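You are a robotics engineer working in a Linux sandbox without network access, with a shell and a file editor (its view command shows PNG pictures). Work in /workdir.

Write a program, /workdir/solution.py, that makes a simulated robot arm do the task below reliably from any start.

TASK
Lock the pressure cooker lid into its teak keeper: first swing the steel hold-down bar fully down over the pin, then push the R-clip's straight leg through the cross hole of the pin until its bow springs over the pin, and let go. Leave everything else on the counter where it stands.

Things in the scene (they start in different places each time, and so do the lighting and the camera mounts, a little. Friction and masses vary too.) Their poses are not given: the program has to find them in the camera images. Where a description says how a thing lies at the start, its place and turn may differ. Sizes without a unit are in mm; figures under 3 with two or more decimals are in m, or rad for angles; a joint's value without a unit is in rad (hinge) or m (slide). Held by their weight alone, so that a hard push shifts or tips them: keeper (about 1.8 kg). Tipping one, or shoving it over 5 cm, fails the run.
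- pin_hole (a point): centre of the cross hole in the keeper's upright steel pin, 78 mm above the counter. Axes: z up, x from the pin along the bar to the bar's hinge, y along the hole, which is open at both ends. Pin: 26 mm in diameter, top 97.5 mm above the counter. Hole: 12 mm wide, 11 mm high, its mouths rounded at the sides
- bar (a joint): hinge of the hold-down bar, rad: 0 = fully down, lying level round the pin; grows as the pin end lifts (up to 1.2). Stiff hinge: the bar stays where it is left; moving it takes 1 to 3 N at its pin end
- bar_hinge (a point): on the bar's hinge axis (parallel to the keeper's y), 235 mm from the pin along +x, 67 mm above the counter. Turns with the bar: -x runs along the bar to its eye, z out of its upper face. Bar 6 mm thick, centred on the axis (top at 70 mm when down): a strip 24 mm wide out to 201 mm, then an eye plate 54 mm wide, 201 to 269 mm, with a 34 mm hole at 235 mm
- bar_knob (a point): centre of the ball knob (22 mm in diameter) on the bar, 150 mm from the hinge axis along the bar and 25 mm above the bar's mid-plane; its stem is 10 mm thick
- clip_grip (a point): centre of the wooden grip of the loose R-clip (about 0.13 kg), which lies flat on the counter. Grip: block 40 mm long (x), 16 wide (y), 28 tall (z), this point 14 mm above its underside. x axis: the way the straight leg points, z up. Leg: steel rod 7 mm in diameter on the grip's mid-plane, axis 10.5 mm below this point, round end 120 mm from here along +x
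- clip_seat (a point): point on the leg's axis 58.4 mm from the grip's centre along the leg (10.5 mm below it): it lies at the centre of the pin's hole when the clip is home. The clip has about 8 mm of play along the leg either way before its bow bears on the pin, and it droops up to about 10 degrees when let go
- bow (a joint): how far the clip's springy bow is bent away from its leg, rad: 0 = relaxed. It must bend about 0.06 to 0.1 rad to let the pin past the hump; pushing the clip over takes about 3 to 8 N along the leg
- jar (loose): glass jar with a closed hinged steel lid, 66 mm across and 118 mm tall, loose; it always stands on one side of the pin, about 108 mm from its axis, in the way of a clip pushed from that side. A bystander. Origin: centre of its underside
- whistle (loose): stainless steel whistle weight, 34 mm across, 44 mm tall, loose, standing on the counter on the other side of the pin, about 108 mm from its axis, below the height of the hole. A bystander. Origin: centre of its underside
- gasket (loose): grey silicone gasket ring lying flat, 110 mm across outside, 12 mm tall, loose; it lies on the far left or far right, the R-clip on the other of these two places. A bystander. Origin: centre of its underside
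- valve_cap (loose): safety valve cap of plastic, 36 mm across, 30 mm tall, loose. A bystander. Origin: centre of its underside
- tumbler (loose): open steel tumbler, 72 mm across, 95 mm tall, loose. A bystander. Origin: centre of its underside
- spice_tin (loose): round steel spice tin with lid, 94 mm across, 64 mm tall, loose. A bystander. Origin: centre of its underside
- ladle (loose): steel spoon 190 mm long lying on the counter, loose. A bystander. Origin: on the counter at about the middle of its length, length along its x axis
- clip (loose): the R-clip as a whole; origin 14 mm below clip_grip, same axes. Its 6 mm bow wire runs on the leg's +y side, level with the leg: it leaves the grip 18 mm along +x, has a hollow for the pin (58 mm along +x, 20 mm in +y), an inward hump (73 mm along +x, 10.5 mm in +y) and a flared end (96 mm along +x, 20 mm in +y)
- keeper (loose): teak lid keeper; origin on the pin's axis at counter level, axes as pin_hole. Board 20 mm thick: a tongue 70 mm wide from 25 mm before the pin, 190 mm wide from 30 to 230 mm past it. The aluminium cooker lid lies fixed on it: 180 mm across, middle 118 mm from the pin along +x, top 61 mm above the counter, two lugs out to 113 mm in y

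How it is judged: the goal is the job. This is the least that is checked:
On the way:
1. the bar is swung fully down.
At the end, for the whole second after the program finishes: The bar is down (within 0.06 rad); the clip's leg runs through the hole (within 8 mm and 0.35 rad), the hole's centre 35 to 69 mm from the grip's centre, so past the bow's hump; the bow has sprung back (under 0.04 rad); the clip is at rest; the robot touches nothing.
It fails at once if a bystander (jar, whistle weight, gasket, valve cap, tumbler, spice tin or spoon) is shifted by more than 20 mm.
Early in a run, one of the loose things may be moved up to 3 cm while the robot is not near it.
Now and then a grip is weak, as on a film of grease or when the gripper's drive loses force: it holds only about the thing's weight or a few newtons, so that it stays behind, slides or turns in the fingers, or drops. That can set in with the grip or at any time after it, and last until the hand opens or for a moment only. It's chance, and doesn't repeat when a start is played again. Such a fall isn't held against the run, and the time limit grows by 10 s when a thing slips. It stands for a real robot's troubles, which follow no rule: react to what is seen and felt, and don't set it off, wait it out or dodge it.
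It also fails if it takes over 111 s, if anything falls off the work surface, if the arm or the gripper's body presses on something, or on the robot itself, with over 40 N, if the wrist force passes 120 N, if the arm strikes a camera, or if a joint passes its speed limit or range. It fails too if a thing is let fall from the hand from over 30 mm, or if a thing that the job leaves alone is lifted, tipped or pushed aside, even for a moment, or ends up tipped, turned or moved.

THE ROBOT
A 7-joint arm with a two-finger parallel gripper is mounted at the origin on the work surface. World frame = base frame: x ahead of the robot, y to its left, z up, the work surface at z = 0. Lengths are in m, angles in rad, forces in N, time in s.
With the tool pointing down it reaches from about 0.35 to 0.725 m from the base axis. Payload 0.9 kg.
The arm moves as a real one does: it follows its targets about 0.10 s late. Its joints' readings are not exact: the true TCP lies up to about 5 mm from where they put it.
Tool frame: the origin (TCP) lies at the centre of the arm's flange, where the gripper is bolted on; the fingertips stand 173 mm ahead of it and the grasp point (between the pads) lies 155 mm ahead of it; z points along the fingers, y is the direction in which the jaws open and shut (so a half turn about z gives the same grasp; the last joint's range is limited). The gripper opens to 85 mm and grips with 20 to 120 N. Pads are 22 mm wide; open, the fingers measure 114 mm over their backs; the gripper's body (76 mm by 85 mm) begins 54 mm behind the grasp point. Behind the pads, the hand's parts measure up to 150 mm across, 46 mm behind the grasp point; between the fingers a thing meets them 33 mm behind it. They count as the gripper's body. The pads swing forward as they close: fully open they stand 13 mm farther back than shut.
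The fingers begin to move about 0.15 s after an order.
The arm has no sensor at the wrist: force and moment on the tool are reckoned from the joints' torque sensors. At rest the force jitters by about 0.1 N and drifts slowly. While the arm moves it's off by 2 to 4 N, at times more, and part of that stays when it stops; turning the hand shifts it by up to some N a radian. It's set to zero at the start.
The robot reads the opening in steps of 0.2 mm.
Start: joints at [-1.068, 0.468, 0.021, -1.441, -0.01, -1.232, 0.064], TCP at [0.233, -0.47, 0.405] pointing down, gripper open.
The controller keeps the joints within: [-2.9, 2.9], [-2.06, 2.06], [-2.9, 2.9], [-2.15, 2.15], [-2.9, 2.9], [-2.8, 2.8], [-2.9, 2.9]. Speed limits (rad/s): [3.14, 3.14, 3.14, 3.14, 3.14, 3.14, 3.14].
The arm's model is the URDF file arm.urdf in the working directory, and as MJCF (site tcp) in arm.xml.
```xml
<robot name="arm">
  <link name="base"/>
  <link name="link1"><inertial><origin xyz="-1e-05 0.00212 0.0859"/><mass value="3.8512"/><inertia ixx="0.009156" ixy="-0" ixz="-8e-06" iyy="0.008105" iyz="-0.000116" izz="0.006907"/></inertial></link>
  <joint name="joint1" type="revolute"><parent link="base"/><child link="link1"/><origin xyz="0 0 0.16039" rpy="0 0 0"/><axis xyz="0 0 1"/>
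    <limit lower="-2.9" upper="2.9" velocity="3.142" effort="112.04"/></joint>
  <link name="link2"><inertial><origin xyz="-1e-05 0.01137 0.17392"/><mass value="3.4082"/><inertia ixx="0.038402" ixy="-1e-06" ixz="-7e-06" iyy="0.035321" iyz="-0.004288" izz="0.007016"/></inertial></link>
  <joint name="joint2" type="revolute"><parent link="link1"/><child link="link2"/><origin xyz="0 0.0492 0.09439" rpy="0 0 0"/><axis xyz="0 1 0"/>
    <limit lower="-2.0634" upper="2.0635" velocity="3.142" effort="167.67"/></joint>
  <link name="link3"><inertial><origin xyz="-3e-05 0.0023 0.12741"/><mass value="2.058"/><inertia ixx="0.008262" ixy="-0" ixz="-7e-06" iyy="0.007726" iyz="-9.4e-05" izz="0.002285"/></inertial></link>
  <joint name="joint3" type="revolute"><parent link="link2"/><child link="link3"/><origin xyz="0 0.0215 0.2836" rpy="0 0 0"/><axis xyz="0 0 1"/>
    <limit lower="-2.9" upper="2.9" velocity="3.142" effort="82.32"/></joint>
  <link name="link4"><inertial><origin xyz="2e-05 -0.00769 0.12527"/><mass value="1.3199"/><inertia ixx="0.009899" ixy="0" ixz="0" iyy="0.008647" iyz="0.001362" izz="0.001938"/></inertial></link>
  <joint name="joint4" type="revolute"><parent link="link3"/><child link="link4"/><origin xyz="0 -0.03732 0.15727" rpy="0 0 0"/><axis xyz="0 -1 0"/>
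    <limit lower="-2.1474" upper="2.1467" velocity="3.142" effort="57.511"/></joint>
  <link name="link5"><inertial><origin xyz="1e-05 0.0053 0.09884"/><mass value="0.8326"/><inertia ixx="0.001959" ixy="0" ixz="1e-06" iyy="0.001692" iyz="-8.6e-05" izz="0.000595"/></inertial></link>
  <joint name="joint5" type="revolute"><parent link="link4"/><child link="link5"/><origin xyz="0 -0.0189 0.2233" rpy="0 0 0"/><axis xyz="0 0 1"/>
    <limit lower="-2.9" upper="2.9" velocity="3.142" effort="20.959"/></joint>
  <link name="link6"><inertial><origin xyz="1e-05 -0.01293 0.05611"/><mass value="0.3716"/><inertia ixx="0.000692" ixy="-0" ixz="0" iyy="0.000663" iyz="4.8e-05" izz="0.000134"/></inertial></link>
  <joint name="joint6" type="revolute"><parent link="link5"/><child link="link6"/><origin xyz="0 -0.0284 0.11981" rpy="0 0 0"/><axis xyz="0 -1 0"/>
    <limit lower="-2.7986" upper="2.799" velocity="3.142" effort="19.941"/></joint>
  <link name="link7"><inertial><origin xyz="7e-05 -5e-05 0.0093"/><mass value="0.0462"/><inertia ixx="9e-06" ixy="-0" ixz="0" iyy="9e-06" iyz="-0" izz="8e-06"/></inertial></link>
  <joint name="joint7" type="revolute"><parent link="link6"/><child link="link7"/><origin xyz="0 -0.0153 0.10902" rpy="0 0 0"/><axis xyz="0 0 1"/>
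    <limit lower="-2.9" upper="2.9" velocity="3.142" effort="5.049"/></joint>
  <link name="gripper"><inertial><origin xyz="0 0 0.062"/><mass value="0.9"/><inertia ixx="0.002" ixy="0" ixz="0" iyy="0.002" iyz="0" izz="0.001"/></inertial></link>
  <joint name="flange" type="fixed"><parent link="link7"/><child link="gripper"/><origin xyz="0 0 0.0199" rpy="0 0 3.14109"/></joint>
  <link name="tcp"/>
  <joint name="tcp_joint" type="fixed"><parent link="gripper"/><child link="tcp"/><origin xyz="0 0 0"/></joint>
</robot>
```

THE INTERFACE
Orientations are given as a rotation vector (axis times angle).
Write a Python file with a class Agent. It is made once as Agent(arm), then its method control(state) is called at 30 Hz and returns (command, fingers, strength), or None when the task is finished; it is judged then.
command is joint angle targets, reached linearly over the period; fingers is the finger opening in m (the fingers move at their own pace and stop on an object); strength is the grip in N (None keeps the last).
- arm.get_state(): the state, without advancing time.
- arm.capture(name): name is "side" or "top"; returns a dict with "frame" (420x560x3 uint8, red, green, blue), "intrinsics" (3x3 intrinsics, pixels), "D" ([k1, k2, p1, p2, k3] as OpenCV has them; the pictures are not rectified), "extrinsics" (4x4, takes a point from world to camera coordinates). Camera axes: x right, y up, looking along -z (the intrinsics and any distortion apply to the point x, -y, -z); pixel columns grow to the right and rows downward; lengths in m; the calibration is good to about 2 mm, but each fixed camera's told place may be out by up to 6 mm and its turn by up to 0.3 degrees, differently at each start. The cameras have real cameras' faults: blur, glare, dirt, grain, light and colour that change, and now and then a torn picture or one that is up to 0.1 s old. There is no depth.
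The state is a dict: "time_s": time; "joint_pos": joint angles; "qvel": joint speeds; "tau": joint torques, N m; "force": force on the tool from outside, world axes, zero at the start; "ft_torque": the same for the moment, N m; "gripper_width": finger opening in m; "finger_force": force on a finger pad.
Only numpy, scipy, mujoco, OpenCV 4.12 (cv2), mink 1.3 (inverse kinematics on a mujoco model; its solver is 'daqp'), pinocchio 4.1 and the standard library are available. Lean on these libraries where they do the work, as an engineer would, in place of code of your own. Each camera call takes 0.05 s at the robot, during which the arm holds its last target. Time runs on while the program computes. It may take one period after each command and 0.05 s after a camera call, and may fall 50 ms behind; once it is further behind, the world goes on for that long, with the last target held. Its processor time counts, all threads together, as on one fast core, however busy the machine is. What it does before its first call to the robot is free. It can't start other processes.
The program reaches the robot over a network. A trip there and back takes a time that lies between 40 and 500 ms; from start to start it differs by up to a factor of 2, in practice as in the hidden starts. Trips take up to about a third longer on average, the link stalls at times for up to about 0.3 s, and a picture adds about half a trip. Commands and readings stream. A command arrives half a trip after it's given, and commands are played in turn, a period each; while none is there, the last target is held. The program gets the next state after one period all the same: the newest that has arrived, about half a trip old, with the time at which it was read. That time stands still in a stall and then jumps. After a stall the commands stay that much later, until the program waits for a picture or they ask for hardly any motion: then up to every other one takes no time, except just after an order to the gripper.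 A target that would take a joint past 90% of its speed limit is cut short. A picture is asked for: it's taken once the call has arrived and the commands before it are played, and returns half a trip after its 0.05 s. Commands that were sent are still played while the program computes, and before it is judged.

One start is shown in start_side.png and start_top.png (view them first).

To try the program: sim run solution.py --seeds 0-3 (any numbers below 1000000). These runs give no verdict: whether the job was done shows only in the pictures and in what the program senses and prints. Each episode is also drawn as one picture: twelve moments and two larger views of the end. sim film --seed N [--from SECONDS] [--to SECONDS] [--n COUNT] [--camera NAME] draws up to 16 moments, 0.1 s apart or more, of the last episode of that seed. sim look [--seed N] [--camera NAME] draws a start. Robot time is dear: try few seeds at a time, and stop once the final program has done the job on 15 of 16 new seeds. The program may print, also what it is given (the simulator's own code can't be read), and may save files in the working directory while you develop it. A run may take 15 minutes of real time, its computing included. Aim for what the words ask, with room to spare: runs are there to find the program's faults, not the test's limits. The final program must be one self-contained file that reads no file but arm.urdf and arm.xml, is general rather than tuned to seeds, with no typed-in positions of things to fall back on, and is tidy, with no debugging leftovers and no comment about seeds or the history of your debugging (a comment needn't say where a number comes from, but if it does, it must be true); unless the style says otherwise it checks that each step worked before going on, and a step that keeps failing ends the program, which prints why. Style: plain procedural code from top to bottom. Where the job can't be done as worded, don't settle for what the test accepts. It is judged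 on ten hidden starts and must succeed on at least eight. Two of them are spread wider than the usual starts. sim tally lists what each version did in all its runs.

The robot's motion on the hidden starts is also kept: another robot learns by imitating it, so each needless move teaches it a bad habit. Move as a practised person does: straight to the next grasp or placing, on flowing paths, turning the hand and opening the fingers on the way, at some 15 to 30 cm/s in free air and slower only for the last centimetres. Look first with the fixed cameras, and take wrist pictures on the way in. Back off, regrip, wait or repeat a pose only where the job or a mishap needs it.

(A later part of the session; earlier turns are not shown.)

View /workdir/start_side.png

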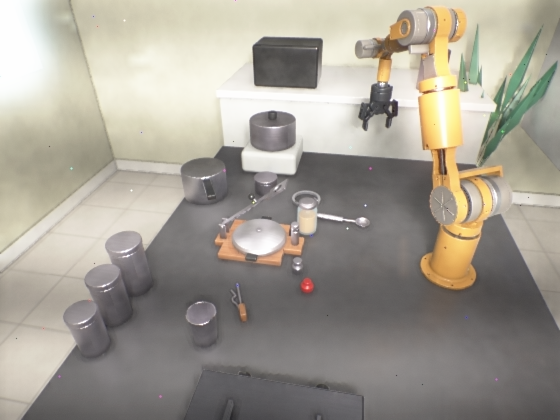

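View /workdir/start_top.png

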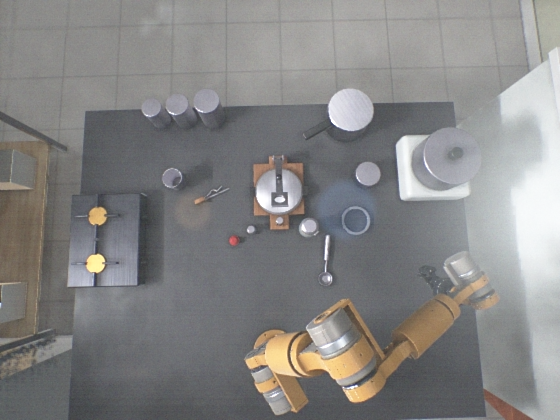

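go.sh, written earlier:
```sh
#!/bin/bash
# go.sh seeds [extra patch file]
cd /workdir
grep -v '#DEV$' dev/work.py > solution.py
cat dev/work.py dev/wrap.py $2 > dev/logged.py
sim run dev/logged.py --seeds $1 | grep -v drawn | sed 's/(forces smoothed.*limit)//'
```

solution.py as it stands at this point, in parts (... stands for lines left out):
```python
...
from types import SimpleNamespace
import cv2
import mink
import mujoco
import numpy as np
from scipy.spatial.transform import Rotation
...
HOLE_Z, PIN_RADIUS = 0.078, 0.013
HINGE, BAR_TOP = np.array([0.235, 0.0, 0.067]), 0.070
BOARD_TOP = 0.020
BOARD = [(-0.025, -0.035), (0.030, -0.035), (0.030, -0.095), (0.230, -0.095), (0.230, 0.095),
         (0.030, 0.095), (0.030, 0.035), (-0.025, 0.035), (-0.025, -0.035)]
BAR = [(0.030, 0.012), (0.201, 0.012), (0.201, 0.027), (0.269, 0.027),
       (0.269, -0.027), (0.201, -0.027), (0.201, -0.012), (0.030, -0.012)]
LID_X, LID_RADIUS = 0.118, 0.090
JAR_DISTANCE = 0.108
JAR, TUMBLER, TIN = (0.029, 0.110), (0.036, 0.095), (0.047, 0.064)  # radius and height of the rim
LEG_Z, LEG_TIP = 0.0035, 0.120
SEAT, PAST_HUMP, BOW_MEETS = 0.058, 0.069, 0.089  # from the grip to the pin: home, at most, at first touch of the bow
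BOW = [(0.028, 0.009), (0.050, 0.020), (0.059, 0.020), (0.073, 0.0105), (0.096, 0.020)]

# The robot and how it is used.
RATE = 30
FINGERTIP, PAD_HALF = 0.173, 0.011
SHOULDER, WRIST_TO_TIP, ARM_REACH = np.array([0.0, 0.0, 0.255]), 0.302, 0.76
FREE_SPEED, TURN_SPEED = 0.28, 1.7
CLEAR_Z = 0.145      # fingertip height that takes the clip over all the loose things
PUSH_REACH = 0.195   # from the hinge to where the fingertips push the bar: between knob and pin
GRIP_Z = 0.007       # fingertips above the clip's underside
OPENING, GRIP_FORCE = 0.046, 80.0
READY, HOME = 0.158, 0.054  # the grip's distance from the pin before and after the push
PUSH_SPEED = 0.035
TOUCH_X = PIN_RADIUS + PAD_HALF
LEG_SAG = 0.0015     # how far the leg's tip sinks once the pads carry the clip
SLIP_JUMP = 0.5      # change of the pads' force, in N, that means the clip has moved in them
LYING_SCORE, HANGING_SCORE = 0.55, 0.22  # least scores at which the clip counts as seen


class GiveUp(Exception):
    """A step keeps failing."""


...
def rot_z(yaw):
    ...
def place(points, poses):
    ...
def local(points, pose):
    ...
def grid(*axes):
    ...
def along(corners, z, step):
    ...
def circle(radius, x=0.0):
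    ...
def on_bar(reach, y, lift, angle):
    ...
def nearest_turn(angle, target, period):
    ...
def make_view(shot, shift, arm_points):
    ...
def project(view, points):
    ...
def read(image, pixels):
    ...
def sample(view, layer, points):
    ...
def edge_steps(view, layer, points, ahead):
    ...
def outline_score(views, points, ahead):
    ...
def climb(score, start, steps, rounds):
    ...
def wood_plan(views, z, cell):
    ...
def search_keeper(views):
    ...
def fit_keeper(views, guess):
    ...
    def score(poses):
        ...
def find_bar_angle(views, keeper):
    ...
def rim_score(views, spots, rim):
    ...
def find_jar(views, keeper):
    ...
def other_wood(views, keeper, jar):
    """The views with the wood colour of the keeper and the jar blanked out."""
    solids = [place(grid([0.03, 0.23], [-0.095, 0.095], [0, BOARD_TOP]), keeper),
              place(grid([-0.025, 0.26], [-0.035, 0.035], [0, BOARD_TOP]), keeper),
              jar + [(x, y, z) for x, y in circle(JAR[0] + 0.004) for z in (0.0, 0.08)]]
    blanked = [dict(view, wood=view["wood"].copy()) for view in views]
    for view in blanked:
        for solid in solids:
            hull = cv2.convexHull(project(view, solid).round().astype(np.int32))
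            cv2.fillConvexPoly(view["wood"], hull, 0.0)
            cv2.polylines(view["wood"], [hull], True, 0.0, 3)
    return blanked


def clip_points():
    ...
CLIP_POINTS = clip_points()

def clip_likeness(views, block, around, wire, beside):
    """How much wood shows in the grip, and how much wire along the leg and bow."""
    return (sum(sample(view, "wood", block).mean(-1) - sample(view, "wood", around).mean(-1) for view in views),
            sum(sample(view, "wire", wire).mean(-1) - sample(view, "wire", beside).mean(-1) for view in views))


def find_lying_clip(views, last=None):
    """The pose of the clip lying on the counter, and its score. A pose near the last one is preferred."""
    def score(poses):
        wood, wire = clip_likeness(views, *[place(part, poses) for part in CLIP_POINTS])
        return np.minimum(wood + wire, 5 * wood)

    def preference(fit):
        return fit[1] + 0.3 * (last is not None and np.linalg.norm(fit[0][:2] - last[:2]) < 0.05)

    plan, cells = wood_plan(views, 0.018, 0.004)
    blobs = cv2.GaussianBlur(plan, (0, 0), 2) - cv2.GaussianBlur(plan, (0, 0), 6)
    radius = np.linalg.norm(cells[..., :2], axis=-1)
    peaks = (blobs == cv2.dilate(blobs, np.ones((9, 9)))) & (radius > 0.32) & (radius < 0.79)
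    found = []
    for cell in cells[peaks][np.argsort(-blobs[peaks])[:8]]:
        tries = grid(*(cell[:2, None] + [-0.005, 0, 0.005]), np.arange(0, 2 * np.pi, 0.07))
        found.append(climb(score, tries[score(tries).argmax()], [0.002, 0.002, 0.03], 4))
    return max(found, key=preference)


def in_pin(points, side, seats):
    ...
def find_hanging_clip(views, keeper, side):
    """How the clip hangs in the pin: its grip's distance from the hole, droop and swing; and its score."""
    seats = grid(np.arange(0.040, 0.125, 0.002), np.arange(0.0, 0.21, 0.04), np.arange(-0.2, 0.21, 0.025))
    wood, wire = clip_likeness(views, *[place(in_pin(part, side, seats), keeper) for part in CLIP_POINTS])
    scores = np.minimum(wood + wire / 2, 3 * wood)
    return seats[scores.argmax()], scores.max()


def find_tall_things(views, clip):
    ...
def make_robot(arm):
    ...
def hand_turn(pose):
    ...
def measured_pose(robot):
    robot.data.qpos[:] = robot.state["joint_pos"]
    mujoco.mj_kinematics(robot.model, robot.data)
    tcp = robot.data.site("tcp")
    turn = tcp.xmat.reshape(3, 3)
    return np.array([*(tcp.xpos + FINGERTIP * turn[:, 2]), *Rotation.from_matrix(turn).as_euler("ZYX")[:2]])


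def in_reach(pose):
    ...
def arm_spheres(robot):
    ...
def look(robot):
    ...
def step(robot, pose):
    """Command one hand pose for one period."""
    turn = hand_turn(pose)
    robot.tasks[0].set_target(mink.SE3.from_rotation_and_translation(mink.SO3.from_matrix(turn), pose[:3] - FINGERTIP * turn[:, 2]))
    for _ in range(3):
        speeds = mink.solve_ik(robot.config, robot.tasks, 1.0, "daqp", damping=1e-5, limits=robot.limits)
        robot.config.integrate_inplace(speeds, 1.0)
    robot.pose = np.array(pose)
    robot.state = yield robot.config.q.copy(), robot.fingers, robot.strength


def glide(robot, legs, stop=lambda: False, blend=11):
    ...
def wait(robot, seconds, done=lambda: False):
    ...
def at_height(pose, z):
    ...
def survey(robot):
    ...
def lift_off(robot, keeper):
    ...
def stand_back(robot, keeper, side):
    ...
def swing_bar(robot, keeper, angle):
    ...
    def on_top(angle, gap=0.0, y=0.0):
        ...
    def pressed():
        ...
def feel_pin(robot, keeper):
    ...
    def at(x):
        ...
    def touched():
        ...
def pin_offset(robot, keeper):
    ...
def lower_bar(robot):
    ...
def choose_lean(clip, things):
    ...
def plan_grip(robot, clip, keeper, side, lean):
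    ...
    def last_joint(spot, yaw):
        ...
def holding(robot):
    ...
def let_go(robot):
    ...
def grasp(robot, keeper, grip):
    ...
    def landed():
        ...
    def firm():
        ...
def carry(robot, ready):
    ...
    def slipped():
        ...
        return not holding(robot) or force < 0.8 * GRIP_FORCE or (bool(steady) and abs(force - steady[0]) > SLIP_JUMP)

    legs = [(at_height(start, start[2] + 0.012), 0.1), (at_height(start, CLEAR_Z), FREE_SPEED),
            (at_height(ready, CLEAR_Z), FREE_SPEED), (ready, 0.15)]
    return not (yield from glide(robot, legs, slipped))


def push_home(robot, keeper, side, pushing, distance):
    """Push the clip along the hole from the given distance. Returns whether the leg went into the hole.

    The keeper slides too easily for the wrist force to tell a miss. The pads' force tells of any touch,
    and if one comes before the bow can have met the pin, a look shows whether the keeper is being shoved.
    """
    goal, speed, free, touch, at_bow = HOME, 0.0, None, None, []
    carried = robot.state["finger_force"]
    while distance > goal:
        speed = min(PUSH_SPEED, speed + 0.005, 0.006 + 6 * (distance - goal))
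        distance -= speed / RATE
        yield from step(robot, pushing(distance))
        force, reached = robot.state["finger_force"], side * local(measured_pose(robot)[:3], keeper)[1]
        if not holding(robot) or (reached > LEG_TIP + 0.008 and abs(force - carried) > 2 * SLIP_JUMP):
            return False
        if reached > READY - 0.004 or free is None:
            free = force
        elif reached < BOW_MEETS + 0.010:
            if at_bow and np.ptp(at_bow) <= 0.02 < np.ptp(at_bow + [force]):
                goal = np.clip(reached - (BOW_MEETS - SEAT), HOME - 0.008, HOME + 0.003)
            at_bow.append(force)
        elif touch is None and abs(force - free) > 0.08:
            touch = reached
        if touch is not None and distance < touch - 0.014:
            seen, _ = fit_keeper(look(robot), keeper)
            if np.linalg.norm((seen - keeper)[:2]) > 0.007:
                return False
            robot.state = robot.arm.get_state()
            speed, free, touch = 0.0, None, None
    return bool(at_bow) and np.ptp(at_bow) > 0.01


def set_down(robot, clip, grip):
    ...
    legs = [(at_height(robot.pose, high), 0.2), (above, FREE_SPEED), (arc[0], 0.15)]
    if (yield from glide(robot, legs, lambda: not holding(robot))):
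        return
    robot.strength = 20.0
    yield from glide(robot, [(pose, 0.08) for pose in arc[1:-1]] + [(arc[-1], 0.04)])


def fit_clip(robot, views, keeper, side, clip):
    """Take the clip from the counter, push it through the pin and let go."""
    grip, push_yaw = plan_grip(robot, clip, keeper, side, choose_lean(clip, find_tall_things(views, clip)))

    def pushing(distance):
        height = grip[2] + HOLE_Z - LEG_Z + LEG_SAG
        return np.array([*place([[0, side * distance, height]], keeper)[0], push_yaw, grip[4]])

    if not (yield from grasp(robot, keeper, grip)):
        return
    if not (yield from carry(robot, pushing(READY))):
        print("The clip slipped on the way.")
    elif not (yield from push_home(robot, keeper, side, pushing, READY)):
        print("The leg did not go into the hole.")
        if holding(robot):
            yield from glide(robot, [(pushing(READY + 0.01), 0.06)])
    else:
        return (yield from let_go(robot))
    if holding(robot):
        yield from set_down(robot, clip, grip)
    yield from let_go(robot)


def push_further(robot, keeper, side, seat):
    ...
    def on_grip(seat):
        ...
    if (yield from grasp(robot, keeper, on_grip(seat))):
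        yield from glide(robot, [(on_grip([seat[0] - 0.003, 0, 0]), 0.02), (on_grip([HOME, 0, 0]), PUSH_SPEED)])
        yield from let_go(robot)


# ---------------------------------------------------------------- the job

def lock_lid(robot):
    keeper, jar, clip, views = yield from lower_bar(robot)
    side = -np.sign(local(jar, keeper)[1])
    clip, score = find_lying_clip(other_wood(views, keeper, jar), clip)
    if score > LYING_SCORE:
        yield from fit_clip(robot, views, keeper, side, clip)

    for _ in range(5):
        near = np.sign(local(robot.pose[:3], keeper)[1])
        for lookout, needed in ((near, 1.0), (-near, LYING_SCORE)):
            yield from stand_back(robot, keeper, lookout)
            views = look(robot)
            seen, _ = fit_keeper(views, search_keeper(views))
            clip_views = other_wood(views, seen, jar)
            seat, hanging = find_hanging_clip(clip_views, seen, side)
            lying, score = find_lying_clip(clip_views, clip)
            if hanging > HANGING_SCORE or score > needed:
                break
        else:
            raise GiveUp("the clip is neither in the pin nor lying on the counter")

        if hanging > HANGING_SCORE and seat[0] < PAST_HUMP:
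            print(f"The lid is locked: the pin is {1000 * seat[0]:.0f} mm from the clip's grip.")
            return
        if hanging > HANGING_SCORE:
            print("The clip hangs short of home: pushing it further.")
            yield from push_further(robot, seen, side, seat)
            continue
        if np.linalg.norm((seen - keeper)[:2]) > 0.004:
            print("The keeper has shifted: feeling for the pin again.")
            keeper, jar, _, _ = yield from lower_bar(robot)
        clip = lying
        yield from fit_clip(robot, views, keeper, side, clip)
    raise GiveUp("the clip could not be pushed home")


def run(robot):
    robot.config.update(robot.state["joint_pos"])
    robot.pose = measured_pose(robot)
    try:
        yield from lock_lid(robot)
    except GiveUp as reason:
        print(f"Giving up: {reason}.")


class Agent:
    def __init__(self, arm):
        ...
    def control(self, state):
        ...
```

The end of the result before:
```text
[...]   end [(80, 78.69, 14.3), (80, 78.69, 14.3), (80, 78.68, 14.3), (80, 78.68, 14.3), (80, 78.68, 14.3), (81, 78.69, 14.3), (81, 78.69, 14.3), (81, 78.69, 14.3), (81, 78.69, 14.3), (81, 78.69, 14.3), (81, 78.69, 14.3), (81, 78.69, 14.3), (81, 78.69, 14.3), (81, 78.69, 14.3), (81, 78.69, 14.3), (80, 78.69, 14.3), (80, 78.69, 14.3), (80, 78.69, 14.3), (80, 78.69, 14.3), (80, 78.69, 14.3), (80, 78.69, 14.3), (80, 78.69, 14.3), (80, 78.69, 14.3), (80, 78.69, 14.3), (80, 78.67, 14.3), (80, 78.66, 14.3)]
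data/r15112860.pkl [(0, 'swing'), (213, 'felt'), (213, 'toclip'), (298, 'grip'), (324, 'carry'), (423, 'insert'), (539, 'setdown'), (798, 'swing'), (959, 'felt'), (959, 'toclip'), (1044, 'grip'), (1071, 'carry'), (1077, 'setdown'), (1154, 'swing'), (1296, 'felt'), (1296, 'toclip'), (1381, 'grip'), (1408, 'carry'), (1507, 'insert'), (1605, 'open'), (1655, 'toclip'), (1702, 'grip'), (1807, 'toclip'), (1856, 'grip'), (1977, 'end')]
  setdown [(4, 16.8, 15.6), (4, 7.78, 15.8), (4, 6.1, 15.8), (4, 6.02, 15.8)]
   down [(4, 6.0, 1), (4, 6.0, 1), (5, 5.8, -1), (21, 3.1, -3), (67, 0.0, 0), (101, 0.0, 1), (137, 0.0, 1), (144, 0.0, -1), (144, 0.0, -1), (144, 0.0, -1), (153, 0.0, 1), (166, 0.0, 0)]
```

```bash
cd /workdir; python - <<'E'
s=open('dev/work.py').read()
def rep(a,b,n=1):
    global s
    assert s.count(a)>=1,a
    s=s.replace(a,b)
rep('''FINGERTIP, PAD_HALF = 0.173, 0.011
''','''FINGERTIP = np.array([0.0, 0.002, 0.173])  # in the tool frame; the jaws were measured to shut 2 mm off its axis
PAD_HALF = 0.011
''')
rep("tcp.xpos + FINGERTIP * turn[:, 2]","tcp.xpos + turn @ FINGERTIP")
rep("pose[:3] - FINGERTIP * turn[:, 2]","pose[:3] - turn @ FINGERTIP")
rep("READY, HOME = 0.158, 0.054","READY, HOME = 0.158, 0.050")
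rep('''SEAT, PAST_HUMP, BOW_MEETS = 0.058, 0.069, 0.089  # from the grip to the pin: home, at most, at first touch of the bow
''','''BOW_MEETS, PAST_HUMP = 0.089, 0.068  # the grip's distance from the pin when the bow meets it and has passed it
''')
a=s.index('def push_home');b=s.index('def fit_clip')
s=s[:a]+'''def push_home(robot, keeper, side, pushing):
    """Push the clip from the ready pose through the hole. Returns whether the leg went in.

    The keeper slides too easily for the wrist force to tell a miss. The pads' force tells of any touch,
    and if one comes before the leg is well in, a look shows whether the keeper is being shoved.
    The bow's first touch sets the depth.
    """
    mark("insert")#DEV
    distance, goal, speed = READY, HOME, 0.0
    carried, free, touch, at_bow = robot.state["finger_force"], None, None, []
    while distance > goal:
        speed = min(PUSH_SPEED, speed + 0.005, 0.006 + 6 * (distance - goal))
        distance -= speed / RATE
        yield from step(robot, pushing(distance))
        force, reached = robot.state["finger_force"], side * local(measured_pose(robot)[:3], keeper)[1]
        if not holding(robot) or (reached > LEG_TIP and abs(force - carried) > 2 * SLIP_JUMP):
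            return False
        if free is None or reached > READY - 0.004:
            free = force
        elif reached > LEG_TIP - 0.008 and touch is None and abs(force - free) > 0.08:
            touch = reached
        elif reached < BOW_MEETS + 0.010:
            if at_bow and np.ptp(at_bow) <= 0.01 < np.ptp(at_bow + [force]):
                goal = np.clip(HOME + reached - BOW_MEETS, HOME - 0.007, HOME + 0.003)
                print("bow at", reached)#DEV
            at_bow.append(force)
        if touch is not None and distance < touch - 0.014:
            seen, _ = fit_keeper(look(robot), keeper)
            sideways, shoved, _ = abs(local([*seen[:2], 0.0], keeper))
            print("touch", touch, distance, sideways, shoved)#DEV
            if sideways > 0.008 or shoved > 0.55 * (touch - distance):
                return False
            robot.state = robot.arm.get_state()
            speed, free, touch = 0.0, None, None
    return bool(at_bow) and np.ptp(at_bow) > 0.01


def set_down(robot, clip, grip):
    """Put a clip that has slipped in the fingers back where it lay.

    However far it has drooped, its tip meets the counter on the way and it pivots flat about that.
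    """
    mark("setdown")#DEV
    forward = rot_z(clip[2])[:, 0]
    arc = [grip + [*(LEG_TIP * ((1 - np.cos(a)) * forward + [0, 0, np.sin(a)])), 0, 0] for a in np.linspace(1.3, 0, 14)]
    if np.linalg.norm(robot.pose[:2] - grip[:2]) < 0.06:
        legs = [(pose, 0.12) for pose in arc[:-1] if pose[2] < robot.pose[2]]
    else:  # high enough for a clip that hangs straight down
        above = at_height(arc[0], CLEAR_Z + LEG_TIP - 0.01)
        while not in_reach(above) and above[2] > CLEAR_Z:
            above[2] -= 0.01
        legs = [(at_height(robot.pose, above[2]), 0.2), (above, FREE_SPEED)] + [(pose, 0.12) for pose in arc[:-1]]
    yield from glide(robot, legs + [(grip, 0.04)], lambda: not holding(robot))


'''+s[b:]
rep("push_home(robot, keeper, side, pushing, READY)","push_home(robot, keeper, side, pushing)")
rep('''    blanked = [dict(view, wood=view["wood"].copy()) for view in views]
    for view in blanked:
''','''    corners = place(grid([0.04, 0.05, 0.21, 0.22], [-0.085, -0.075, 0.075, 0.085], [BOARD_TOP]), keeper)
    blanked = [dict(view) for view in views]
    for view in blanked:
        view["wood"] = view["wood"] * float(0.5 / np.clip(np.percentile(sample(view, "wood", corners), 80), 0.25, 0.5))
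''')
rep('''"""The views with the wood colour of the keeper and the jar blanked out."""''','''"""The views with the keeper's and the jar's wood colour blanked out, and the rest boosted if glare has paled it."""''')
rep('''def find_lying_clip(views, last=None):
    """The pose of the clip lying on the counter, and its score. A pose near the last one is preferred."""''','''def find_lying_clip(views, last=None):
    """The pose of the clip lying on the counter, and its score, which is higher if it lies much as it last did."""''')
rep('''    def preference(fit):
        return fit[1] + 0.3 * (last is not None and np.linalg.norm(fit[0][:2] - last[:2]) < 0.05)

''','')
rep('''        found.append(climb(score, tries[score(tries).argmax()], [0.002, 0.002, 0.03], 4))
    return max(found, key=preference)''','''        pose, likeness = climb(score, tries[score(tries).argmax()], [0.002, 0.002, 0.03], 4)
        as_before = last is not None and np.linalg.norm(pose[:2] - last[:2]) < 0.045 and np.cos(pose[2] - last[2]) > 0.94
        found.append((pose, likeness + 0.65 * as_before))
    return max(found, key=lambda fit: fit[1])''')
a=s.index('def lock_lid');b=s.index('def run(robot)')
s=s[:a]+'''def find_clip_again(robot, keeper, jar, side, last):
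    """Get out of the way and look. Returns the views, the keeper's pose, and either how the clip hangs or where it lies."""
    near = np.sign(local(robot.pose[:3], keeper)[1])
    lookouts = [(near, SURE_SCORE), (-near, LYING_SCORE)]
    if np.linalg.norm(robot.pose[:2] - last[:2]) < 0.06:
        lookouts.insert(0, (None, SURE_SCORE))
    for lookout, needed in lookouts:
        yield from (stand_back(robot, keeper, lookout) if lookout else glide(robot, lift_off(robot, keeper)))
        views = look(robot)
        seen, _ = fit_keeper(views, search_keeper(views))
        clip_views = other_wood(views, seen, jar)
        seat, hanging = find_hanging_clip(clip_views, seen, side)
        clip, lying = find_lying_clip(clip_views, last)
        print("check", lookout, local([*seen[:2], 0], keeper), seen[2] - keeper[2], "seat", seat, hanging, "lying", clip, lying)#DEV
        if hanging > HANGING_SCORE:
            return views, seen, seat, None
        if lying > needed:
            return views, seen, None, clip
    raise GiveUp("the clip is neither in the pin nor lying on the counter")


def lock_lid(robot):
    keeper, jar, clip, views = yield from lower_bar(robot)
    side = -np.sign(local(jar, keeper)[1])
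    clip, score = find_lying_clip(other_wood(views, keeper, jar), clip)
    robot.side = side; print("score", score)#DEV
    if score > SURE_SCORE:
        yield from fit_clip(robot, views, keeper, side, clip)

    for _ in range(6):
        views, seen, seat, lying = yield from find_clip_again(robot, keeper, jar, side, clip)
        if seat is None:
            if np.linalg.norm((seen - keeper)[:2]) > 0.005:
                print("The keeper has shifted: feeling for the pin again.")
                keeper, jar, _, _ = yield from lower_bar(robot)
            clip = lying
            yield from fit_clip(robot, views, keeper, side, clip)
        elif seat[0] > PAST_HUMP:
            print("The clip hangs short of home: pushing it further.")
            yield from push_further(robot, seen, side, seat)
        else:
            print(f"The lid is locked: the pin is {1000 * seat[0]:.0f} mm from the clip's grip.")
            return
    raise GiveUp("the clip could not be pushed home")


'''+s[b:]
rep("LYING_SCORE, HANGING_SCORE = 0.55, 0.22  # least scores at which the clip counts as seen","SURE_SCORE, LYING_SCORE, HANGING_SCORE = 1.0, 0.55, 0.22  # least scores at which the clip counts as seen")
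rep("np.arange(0.040, 0.125, 0.002)","np.arange(0.041, 0.125, 0.002)")
open('dev/work.py','w').write(s)
E
cat > dev/drop.py <<'E'

_carry=carry;_n=[0]
def carry(robot,ready):
    _n[0]+=1
    if _n[0]>1: return (yield from _carry(robot,ready))
    g=_carry(robot,ready);k=np.random.default_rng().integers(22,75);i=0
    try:
        out=next(g)
        while True:
            i+=1
            if i>=k: robot.fingers=.0163 if i<k+14 else 0.0
            if i==k: print('DROP at',k,robot.pose)
            out=g.send((yield out))
    except StopIteration as e:
        for _ in range(max(0,k+14-i) if i>=k else 0): yield from step(robot,robot.pose)
        robot.fingers=0.0
        yield from wait(robot,.9)
        return e.value
E
dev/go.sh 13-18 dev/drop.py
```

```text
seed 13: stopped at 25.03 s: the force at the wrist passed 120 N (25.03 s, 0.56 s of it while the program computed)
  peaks : {'wrist_N': 120.27, 'joint_speed': 0.23}
  printed:
    floor -0.003098570075338758 err [-0.0045  0.0008  0.    ] jar [-0.018  0.113  0.   ]
    keeper [ 0.4903  0.0398 -0.1702] [ 0.0012 -0.0017  0.0025]
    score 2.0999419927597045
    clip [ 0.422  -0.376   1.1538] grip [ 0.422  -0.376   0.0039 -1.9878 -0.    ] -1.7410463267948955
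    DROP at 49 [ 0.4603 -0.1364  0.144  -1.7604  0.    ]
    The clip slipped on the way.
    421 0.0 0.0
    check -1.0 [-0.     -0.0021  0.    ] 0.006499999999999978 seat [0.075 0.    0.025] 0.21046166 lying [ 0.4943 -0.1277  2.6275] 0.8692376017570496
    check 1.0 [ 0.0002 -0.0014  0.    ] 0.003999999999999976 seat [0.081 0.2   0.025] 0.080099925 lying [ 0.5055 -0.1247  1.88  ] 0.8011229038238525
    clip [ 0.5055 -0.1247  1.88  ] grip [ 0.5055 -0.1247  0.0039 -1.2616 -0.    ] -1.7410463267948955
    /workdir/data/r15479969.pkl
    The fingers did not get a firm hold of the clip.
    {'time_s': 24.5417, 'joint_pos': array([-0.1827,  0.7515,  0.0005, -1.6895,  0.0002, -0.6984,  1.0779]), 'qvel': array([-0.0017,  0.0328, -0.0032,  0.0063,  0.0007, -0.0016,  0.0011]), 'tau': array([-3.9937, -3.8265, -1.6799,  0.0199, -0.3428,  2.7768, -0.5408]), 'force': array([-1.5362,  3.3553, 48.5756]), 'ft_torque': array([ 0.5582,  1.829 , -0.4488]), 'finger_force': 20.488825561478734, 'gripper_width': 0.045942}
seed 14: ran (71.67 s, 1.8 s of it while the program computed)
  peaks : {'wrist_N': 98.6, 'joint_speed': 0.59}
  printed:
    floor -0.0030363098877910777 err [-0.0005 -0.0001 -0.    ] jar [-0.01  -0.105  0.   ]
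    keeper [ 0.477  -0.1123  0.2545] [ 0.0023 -0.0015  0.005 ]
    score 1.9571874380111693
    clip [0.586  0.2238 0.98  ] grip [0.586  0.2238 0.004  0.98   0.    ] -1.316296326794895
    DROP at 48 [ 0.4953  0.1121  0.145  -0.4202  0.    ]
    The clip slipped on the way.
    396 0.0 0.0
    check 1.0 [-0.0009 -0.0021  0.    ] 0.011749999999999983 seat [0.095 0.    0.2  ] 0.048872508 lying [0.4563 0.1205 4.7275] 0.873447597026825
    check -1.0 [-0.0013 -0.0021  0.    ] 0.00924999999999998 seat [0.089 0.04  0.2  ] 0.0658091 lying [0.4523 0.1213 4.7163] 0.9809736609458923
    clip [0.4523 0.1213 4.7163] grip [ 0.4523  0.1213  0.004  -1.5669  0.    ] -1.316296326794895
    /workdir/data/r15478659.pkl
    bow at 0.09713143174440265
    check 1.0 [ 0.0052 -0.059   0.    ] 0.3105000000000002 seat [ 0.123  0.2   -0.   ] 0.14309506 lying [ 0.4245 -0.0535  5.0038] 0.8668582439422607
    check -1.0 [ 0.0052 -0.059   0.    ] 0.3105000000000002 seat [ 0.123  0.2   -0.   ] 0.13673022 lying [ 0.4323 -0.0467  5.49  ] 0.7878770232200623
    The keeper has shifted: feeling for the pin again.
    floor -0.003182762152385804 err [-0.0017 -0.0011 -0.    ] jar [-0.05  -0.109  0.   ]
    keeper [ 0.4948 -0.1704  0.5705] [0.0024 0.0003 0.005 ]
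    clip [ 0.4323 -0.0467  5.49  ] grip [ 0.4323 -0.0467  0.0038 -0.7932  0.    ] -1.000296326794895
    The fingers did not get a firm hold of the clip.
    {'time_s': 47.0333, 'joint_pos': array([-0.0365,  0.6519, -0.0008, -1.9789, -0.0003, -0.5103,  0.757 ]), 'qvel': array([ 0.0004,  0.0003,  0.    , -0.0004,  0.    , -0.0005, -0.0001]), 'tau': array([  2.425 , -15.7659,  -4.1577,   1.8143,  -0.833 ,   0.7111,   0.132 ]), 'force': array([-0.8004,  3.1005, 26.8924]), 'ft_torque': array([0.4175, 0.0745, 0.142 ]), 'finger_force': 63.3281146036461, 'gripper_width': 0.030132}
    check None [0.0001 0.0003 0.    ] -0.004250000000000087 seat [ 0.089  0.12  -0.   ] 0.03658228 lying [ 0.4445 -0.0565  5.3425] 1.139369124174118
    clip [ 0.4445 -0.0565  5.3425] grip [ 0.4445 -0.0565  0.0038 -0.9407  0.    ] -1.000296326794895
    The fingers did not get a firm hold of the clip.
    {'time_s': 52.7, 'joint_pos': array([-0.0582,  0.6681, -0.0001, -1.9362, -0.0002, -0.5364,  0.8832]), 'qvel': array([ 0.0004,  0.    , -0.0007,  0.0001, -0.0006,  0.0001,  0.0002]), 'tau': array([ -3.8302, -16.7032,   1.1244,   2.6965,   0.302 ,   0.8146,   0.121 ]), 'force': array([-2.6661,  2.2338, 16.9771]), 'ft_torque': array([ 0.2741,  0.5692, -0.0779]), 'finger_force': 76.87045158818364, 'gripper_width': 0.027714}
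    check None [-0.0003 -0.0005  0.    ] -0.0004999999999999449 seat [0.093 0.12  0.2  ] 0.05039551 lying [ 0.4433 -0.0567  5.3463] 1.1537280321121215
    clip [ 0.4433 -0.0567  5.3463] grip [ 0.4433 -0.0567  0.0038 -0.9369  0.    ] -1.000296326794895
    The fingers did not get a firm hold of the clip.
    {'time_s': 58.3, 'joint_pos': array([-0.0591,  0.6666, -0.0001, -1.9401,  0.0002, -0.534 ,  0.8779]), 'qvel': array([ 0.0003, -0.0005,  0.0005, -0.0002,  0.0003, -0.0001,  0.0008]), 'tau': array([ -2.851 , -15.8768,   1.2727,   1.9983,   0.5583,   0.684 ,  -0.1108]), 'force': array([-2.5201,  2.6426, 18.9709]), 'ft_torque': array([ 0.5199,  0.4943, -0.1324]), 'finger_force': 76.79747825022787, 'gripper_width': 0.027899999999999998}
    check None [-0.0003 -0.0005  0.    ] -0.000500000000000056 seat [0.091 0.08  0.175] 0.059549656 lying [ 0.443  -0.0547  5.3425] 1.1533061504364013
    clip [ 0.443  -0.0547  5.3425] grip [ 0.443  -0.0547  0.0038 -0.9407  0.    ] -1.000296326794895
    The fingers did not get a firm hold of the clip.
    {'time_s': 63.9, 'joint_pos': array([-0.0542,  0.6665, -0.0001, -1.9421,  0.0002, -0.5323,  0.8866]), 'qvel': array([-0.0001,  0.0002,  0.0003,  0.0003, -0.0001,  0.0012, -0.0008]), 'tau': array([  3.8105, -13.7093,   1.0896,   1.9765,   0.0276,   0.3988,  -0.3489]), 'force': array([ 1.6757, -0.1841,  3.5242]), 'ft_torque': array([ 0.1081, -0.0653, -0.1383]), 'finger_force': 78.74395256862044, 'gripper_width': 0.026411999999999998}
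    check None [-0.0004 -0.0007  0.    ] -0.0017499999999999183 seat [ 0.123  0.2   -0.1  ] 0.043584578 lying [ 0.4493 -0.0497  4.7563] 0.5001969933509827
    check 1.0 [-0.0008 -0.0011  0.    ] 0.005750000000000033 seat [ 0.117  0.2   -0.075] 0.060875338 lying [ 0.4535 -0.051   5.125 ] 1.3015184640884399
    clip [ 0.4535 -0.051   5.125 ] grip [ 0.4535 -0.051   0.0038 -1.1582  0.    ] -1.000296326794895
    The fingers did not get a firm hold of the clip.
    {'time_s': 69.725, 'joint_pos': array([-0.049 ,  0.6524, -0.0002, -1.9025,  0.0001, -0.5876,  1.1127]), 'qvel': array([ 0.0122,  0.1094, -0.0083, -0.0261, -0.0163,  0.1347,  0.0004]), 'tau': array([  3.3047, -13.3723,   1.1341,   2.5138,  -0.9578,   0.9924,   0.29  ]), 'force': array([-2.1784,  0.1984, 10.2904]), 'ft_torque': array([-0.3097,  0.4044,  0.1206]), 'finger_force': 4.830554248765111, 'gripper_width': 0.045942}
    Giving up: the clip could not be pushed home.
seed 15: ran (45.93 s, 0.95 s of it while the program computed)
  peaks : {'wrist_N': 21.33, 'joint_speed': 0.3}
  printed:
    floor -0.003277401650029571 err [ 0.0037 -0.0012 -0.    ] jar [-0.022  0.113  0.   ]
    keeper [ 0.5136  0.1437 -0.3212] [ 0.0006 -0.0015  0.0063]
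    score 1.9443698167800902
    clip [ 0.464  -0.4477  1.2825] grip [ 0.464  -0.4477  0.0037 -1.8591 -0.    ] -1.8920463267948957
    DROP at 28 [ 0.464  -0.4008  0.145  -1.8626  0.    ]
    The clip slipped on the way.
    400 0.0 0.0
    check -1.0 [ 0.0003 -0.002   0.    ] 0.010000000000000009 seat [0.111 0.08  0.2  ] 0.013531948 lying [ 0.3848 -0.4017  0.6088] 1.3965647220611572
    clip [ 0.3848 -0.4017  0.6088] grip [ 0.3848 -0.4017  0.0037 -2.5328 -0.    ] -1.8920463267948957
    The clip slipped on the way.
    580 78.66551756858826 0.014322
    /workdir/data/r15478017.pkl
    check None [ 0.0003 -0.002   0.    ] 0.010000000000000009 seat [0.045 0.2   0.025] 0.015509093 lying [ 0.3878 -0.3985  0.5375] 1.647914969921112
    clip [ 0.3878 -0.3985  0.5375] grip [ 0.3878 -0.3985  0.0037 -2.6041 -0.    ] -1.8920463267948957
    The clip slipped on the way.
    793 30.17658770084381 0.015438
    check None [ 0.0003 -0.002   0.    ] 0.009999999999999953 seat [ 0.065  0.    -0.025] 0.0070999414 lying [ 0.3865 -0.3952  0.45  ] 1.6606281042098998
    clip [ 0.3865 -0.3952  0.45  ] grip [ 0.3865 -0.3952  0.0037 -2.6916 -0.    ] -1.8920463267948957
    bow at 0.0889488190301962
    check -1.0 [0.002  0.0011 0.    ] -0.007499999999999951 seat [0.063 0.16  0.05 ] 0.51061857 lying [0.5175 0.0165 1.1788] 0.7211630940437317
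    The lid is locked: the pin is 63 mm from the clip's grip.
seed 16: stopped at 42.46 s: the force at the wrist passed 120 N (42.46 s, 1.17 s of it while the program computed)
  peaks : {'wrist_N': 122.91, 'joint_speed': 0.36}
  printed:
    floor -0.0030506517354288998 err [ 0.0013 -0.0001 -0.    ] jar [-0.014 -0.105  0.   ]
    keeper [ 0.4853 -0.0561 -0.1042] [ 0.0011 -0.0003  0.    ]
    score 2.161767268180847
    clip [ 0.62  -0.302  2.955] grip [ 0.62   -0.302   0.0039 -0.1866 -0.    ] 1.4665463267948975
    DROP at 68 [0.5041 0.0932 0.1406 1.4343 0.    ]
    The clip slipped on the way.
    402 0.0 0.0
    check 1.0 [-0.0009  0.0035  0.    ] -0.019500000000000003 seat [0.099 0.08  0.025] 0.06651056 lying [0.5108 0.112  4.3988] 1.0344882011413574
    clip [0.5108 0.112  4.3988] grip [ 0.5108  0.112   0.0039  1.2572 -0.    ] 1.4665463267948975
    The fingers did not get a firm hold of the clip.
    {'time_s': 21.7167, 'joint_pos': array([ 0.2735,  0.7638,  0.0006, -1.6987, -0.0002, -0.6782, -0.9824]), 'qvel': array([-0.0001, -0.0008, -0.0001,  0.0008, -0.0007,  0.0009,  0.0003]), 'tau': array([ -3.6905, -16.9021,  -7.1494,   0.0124,  -0.8309,  -0.9549,   0.8275]), 'force': array([ 1.7903,  6.5286, 13.6648]), 'ft_torque': array([ 0.9397, -0.5156,  0.7195]), 'finger_force': 80.30302047729492, 'gripper_width': 0.025481999999999998}
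    check None [-0.0012  0.0037  0.    ] -0.02074999999999999 seat [0.123 0.12  0.075] 0.11766837 lying [0.5035 0.1103 4.51  ] 1.7625602722167968
    clip [0.5035 0.1103 4.51  ] grip [ 0.5035  0.1103  0.0039  1.3684 -0.    ] 1.4665463267948975
    /workdir/data/r15478368.pkl
    The fingers did not get a firm hold of the clip.
    {'time_s': 27.3333, 'joint_pos': array([ 0.2742,  0.7529, -0.0004, -1.7248, -0.0003, -0.6627, -1.094 ]), 'qvel': array([ 0.0013, -0.0003, -0.0003,  0.0003, -0.0001, -0.0011,  0.0004]), 'tau': array([  1.0091, -17.4621,  -5.4346,   1.5015,  -0.504 ,  -0.2272,   0.4763]), 'force': array([-0.8702,  4.6711, 14.36  ]), 'ft_torque': array([0.6663, 0.0762, 0.4551]), 'finger_force': 79.28057740267832, 'gripper_width': 0.025481999999999998}
    check None [-0.0012  0.0037  0.    ] -0.020750000000000005 seat [0.123 0.08  0.075] 0.16845721 lying [0.4963 0.1053 4.6312] 1.7487615585327148
    clip [0.4963 0.1053 4.6312] grip [ 0.4963  0.1053  0.0039  1.4897 -0.    ] 1.4665463267948975
    The fingers did not get a firm hold of the clip.
    {'time_s': 32.9417, 'joint_pos': array([ 0.268 ,  0.7413, -0.0003, -1.7528, -0.0003, -0.6462, -1.2213]), 'qvel': array([-0.0006,  0.0007,  0.0003,  0.0005,  0.    ,  0.0013, -0.0005]), 'tau': array([ -6.0257, -17.0289,  -0.2602,   1.5312,   0.3437,  -0.0639,   0.2542]), 'force': array([-2.5312,  4.4117, 20.1986]), 'ft_torque': array([0.5969, 0.2705, 0.3658]), 'finger_force': 78.89616315078456, 'gripper_width': 0.025481999999999998}
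    check None [-0.0015  0.0034  0.    ] -0.019500000000000003 seat [0.051 0.08  0.15 ] 0.100889295 lying [0.491  0.0985 4.9513] 1.8988319873809814
    clip [0.491  0.0985 4.9513] grip [ 0.491   0.0985  0.0039  1.8097 -0.    ] 1.4665463267948975
    The fingers did not get a firm hold of the clip.
    {'time_s': 38.7583, 'joint_pos': array([ 0.2563,  0.7322,  0.0001, -1.775 ,  0.0001, -0.633 , -1.5526]), 'qvel': array([-0.0009, -0.0006,  0.0003,  0.0003, -0.0011, -0.001 , -0.0004]), 'tau': array([ -6.2937, -17.7249,  -1.7469,   2.7197,  -0.3897,   0.5074,   0.2973]), 'force': array([-2.7912,  6.8091, 19.8789]), 'ft_torque': array([1.2873, 0.5879, 0.4963]), 'finger_force': 75.11968634091318, 'gripper_width': 0.02604}
    check None [-0.0013  0.0032  0.    ] -0.018250000000000002 seat [0.057 0.04  0.1  ] 0.09054569 lying [0.4883 0.0865 4.9875] 1.7218024969100951
    clip [0.4883 0.0865 4.9875] grip [ 0.4883  0.0865  0.0039  1.8459 -0.    ] 1.4665463267948975
    The fingers did not get a firm hold of the clip.
    {'time_s': 42.2833, 'joint_pos': array([ 0.2343,  0.6641,  0.0001, -1.7753,  0.0001, -0.6985, -1.6111]), 'qvel': array([ 0.0013,  0.2503, -0.0019, -0.0626, -0.0006,  0.2667,  0.0077]), 'tau': array([ -5.939 , -21.913 ,  -1.3819,   3.4399,  -0.9309,   0.2423,   0.2592]), 'force': array([-0.91  ,  4.559 ,  7.9061]), 'ft_torque': array([0.7231, 0.1265, 0.4629]), 'finger_force': 4.432985013045254, 'gripper_width': 0.045942}
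seed 17: ran (51.61 s, 1.26 s of it while the program computed)
  peaks : {'wrist_N': 24.28, 'joint_speed': 0.58}
  printed:
    floor -0.00315482366958586 err [ 0.002  -0.0002 -0.    ] jar [-0.03  -0.109  0.   ]
    keeper [ 0.506   0.0029 -0.0927] [ 0.0008 -0.0011  0.0013]
    score 2.2712300062179565
    clip [0.3833 0.3033 4.3625] grip [ 0.3833  0.3033  0.0038  1.2209 -0.    ] 1.4780463267948976
    DROP at 23 [0.389  0.2973 0.1369 1.2317 0.    ]
    The clip slipped on the way.
    353 0.0 0.0
    check 1.0 [-0.0003  0.0006  0.    ] -0.00474999999999999 seat [0.121 0.2   0.075] 0.046389997 lying [0.5545 0.3265 4.185 ] 0.8340712189674377
    check -1.0 [-0.0005  0.0011  0.    ] -0.0072499999999999926 seat [0.063 0.04  0.05 ] 0.037778303 lying [0.55  0.322 3.72 ] 1.1846650838851929
    clip [0.55  0.322 3.72 ] grip [ 0.55    0.322   0.0038  0.5784 -0.    ] 1.4780463267948976
    /workdir/data/r15500589.pkl
    touch 0.11278869248219893 0.09849999999999982 0.00022058899608969713 0.0074107747971655065
    bow at 0.09816741562263001
    check 1.0 [-0.0001 -0.053   0.    ] 0.26025000000000026 seat [ 0.123  0.04  -0.1  ] 0.20403981 lying [0.4825 0.0863 4.7788] 1.1881103515625
    The keeper has shifted: feeling for the pin again.
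    floor -0.0031183069315068035 err [0. 0. 0.] jar [-0.006  0.121  0.   ]
    keeper [ 0.4981 -0.0502  0.1653] [ 0.003  -0.003   0.0187]
    clip [0.4825 0.0863 4.7788] grip [ 0.4825  0.0863  0.0039  1.6372 -0.    ] 1.7360463267948978
    The fingers did not get a firm hold of the clip.
    {'time_s': 43.1167, 'joint_pos': array([ 0.2372,  0.7179,  0.    , -1.8106, -0.0012, -0.6121, -1.3997]), 'qvel': array([ 0.    , -0.0008,  0.0006,  0.    , -0.0002,  0.0005,  0.    ]), 'tau': array([  4.546 , -15.8223,   0.4419,   1.9554,   0.0067,   0.1795,  -0.3579]), 'force': array([-2.5191, -1.3707, 21.9896]), 'ft_torque': array([ 0.1068, -0.1893, -0.272 ]), 'finger_force': 74.47635816348338, 'gripper_width': 0.026226}
    check None [-0.0001 -0.0015  0.    ] 0.009749999999999981 seat [ 0.045  0.2   -0.125] 0.041809764 lying [ 0.4648 -0.1105  1.3525] 0.4833994209766388
    check 1.0 [-0.0001 -0.002   0.    ] 0.012249999999999983 seat [0.059 0.2   0.125] 0.050294466 lying [0.3313 0.1485 5.165 ] 0.40602821111679077
    check -1.0 [-0.0009 -0.0021  0.    ] 0.007249999999999979 seat [ 0.059  0.2   -0.2  ] 0.03644883 lying [ 0.4633 -0.1102  1.3375] 0.5182285904884338
    Giving up: the clip is neither in the pin nor lying on the counter.
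seed 18: ran (37.51 s, 0.72 s of it while the program computed)
  peaks : {'wrist_N': 48.92, 'joint_speed': 0.39}
  printed:
    floor -0.002944491519015463 err [ 0.0014 -0.0004 -0.    ] jar [-0.022 -0.105  0.   ]
    keeper [ 0.468  -0.0143 -0.293 ] [ 0.0014  0.0003 -0.0038]
    score 1.215934956073761
    clip [ 0.5265 -0.2902  1.4588] grip [ 0.5265 -0.2902  0.0041 -1.6828 -0.    ] 1.2777963267948973
    DROP at 52 [ 0.5193 -0.052   0.145  -0.0317  0.    ]
    The clip slipped on the way.
    435 0.0 0.0
    check 1.0 [-0.0004 -0.0002  0.    ] 0.0005000000000000004 seat [ 0.045  0.12  -0.2  ] 0.039204556 lying [0.509  0.1415 4.44  ] 0.8694753050804138
    check -1.0 [-0.0004 -0.0011  0.    ] 0.004249999999999976 seat [ 0.041  0.    -0.025] 0.06737864 lying [0.509  0.1415 4.44  ] 0.8740079998970032
    clip [0.509  0.1415 4.44  ] grip [ 0.509   0.1415  0.0041  1.2984 -0.    ] 1.2777963267948973
    /workdir/data/r15518153.pkl
    bow at 0.09339980794755605
    check 1.0 [ 0.0002 -0.0001  0.    ] 0.0005000000000000004 seat [0.057 0.04  0.05 ] 0.38522238 lying [0.487  0.045  1.7588] 0.7037460803985596
    The lid is locked: the pin is 57 mm from the clip's grip.
6 run
```

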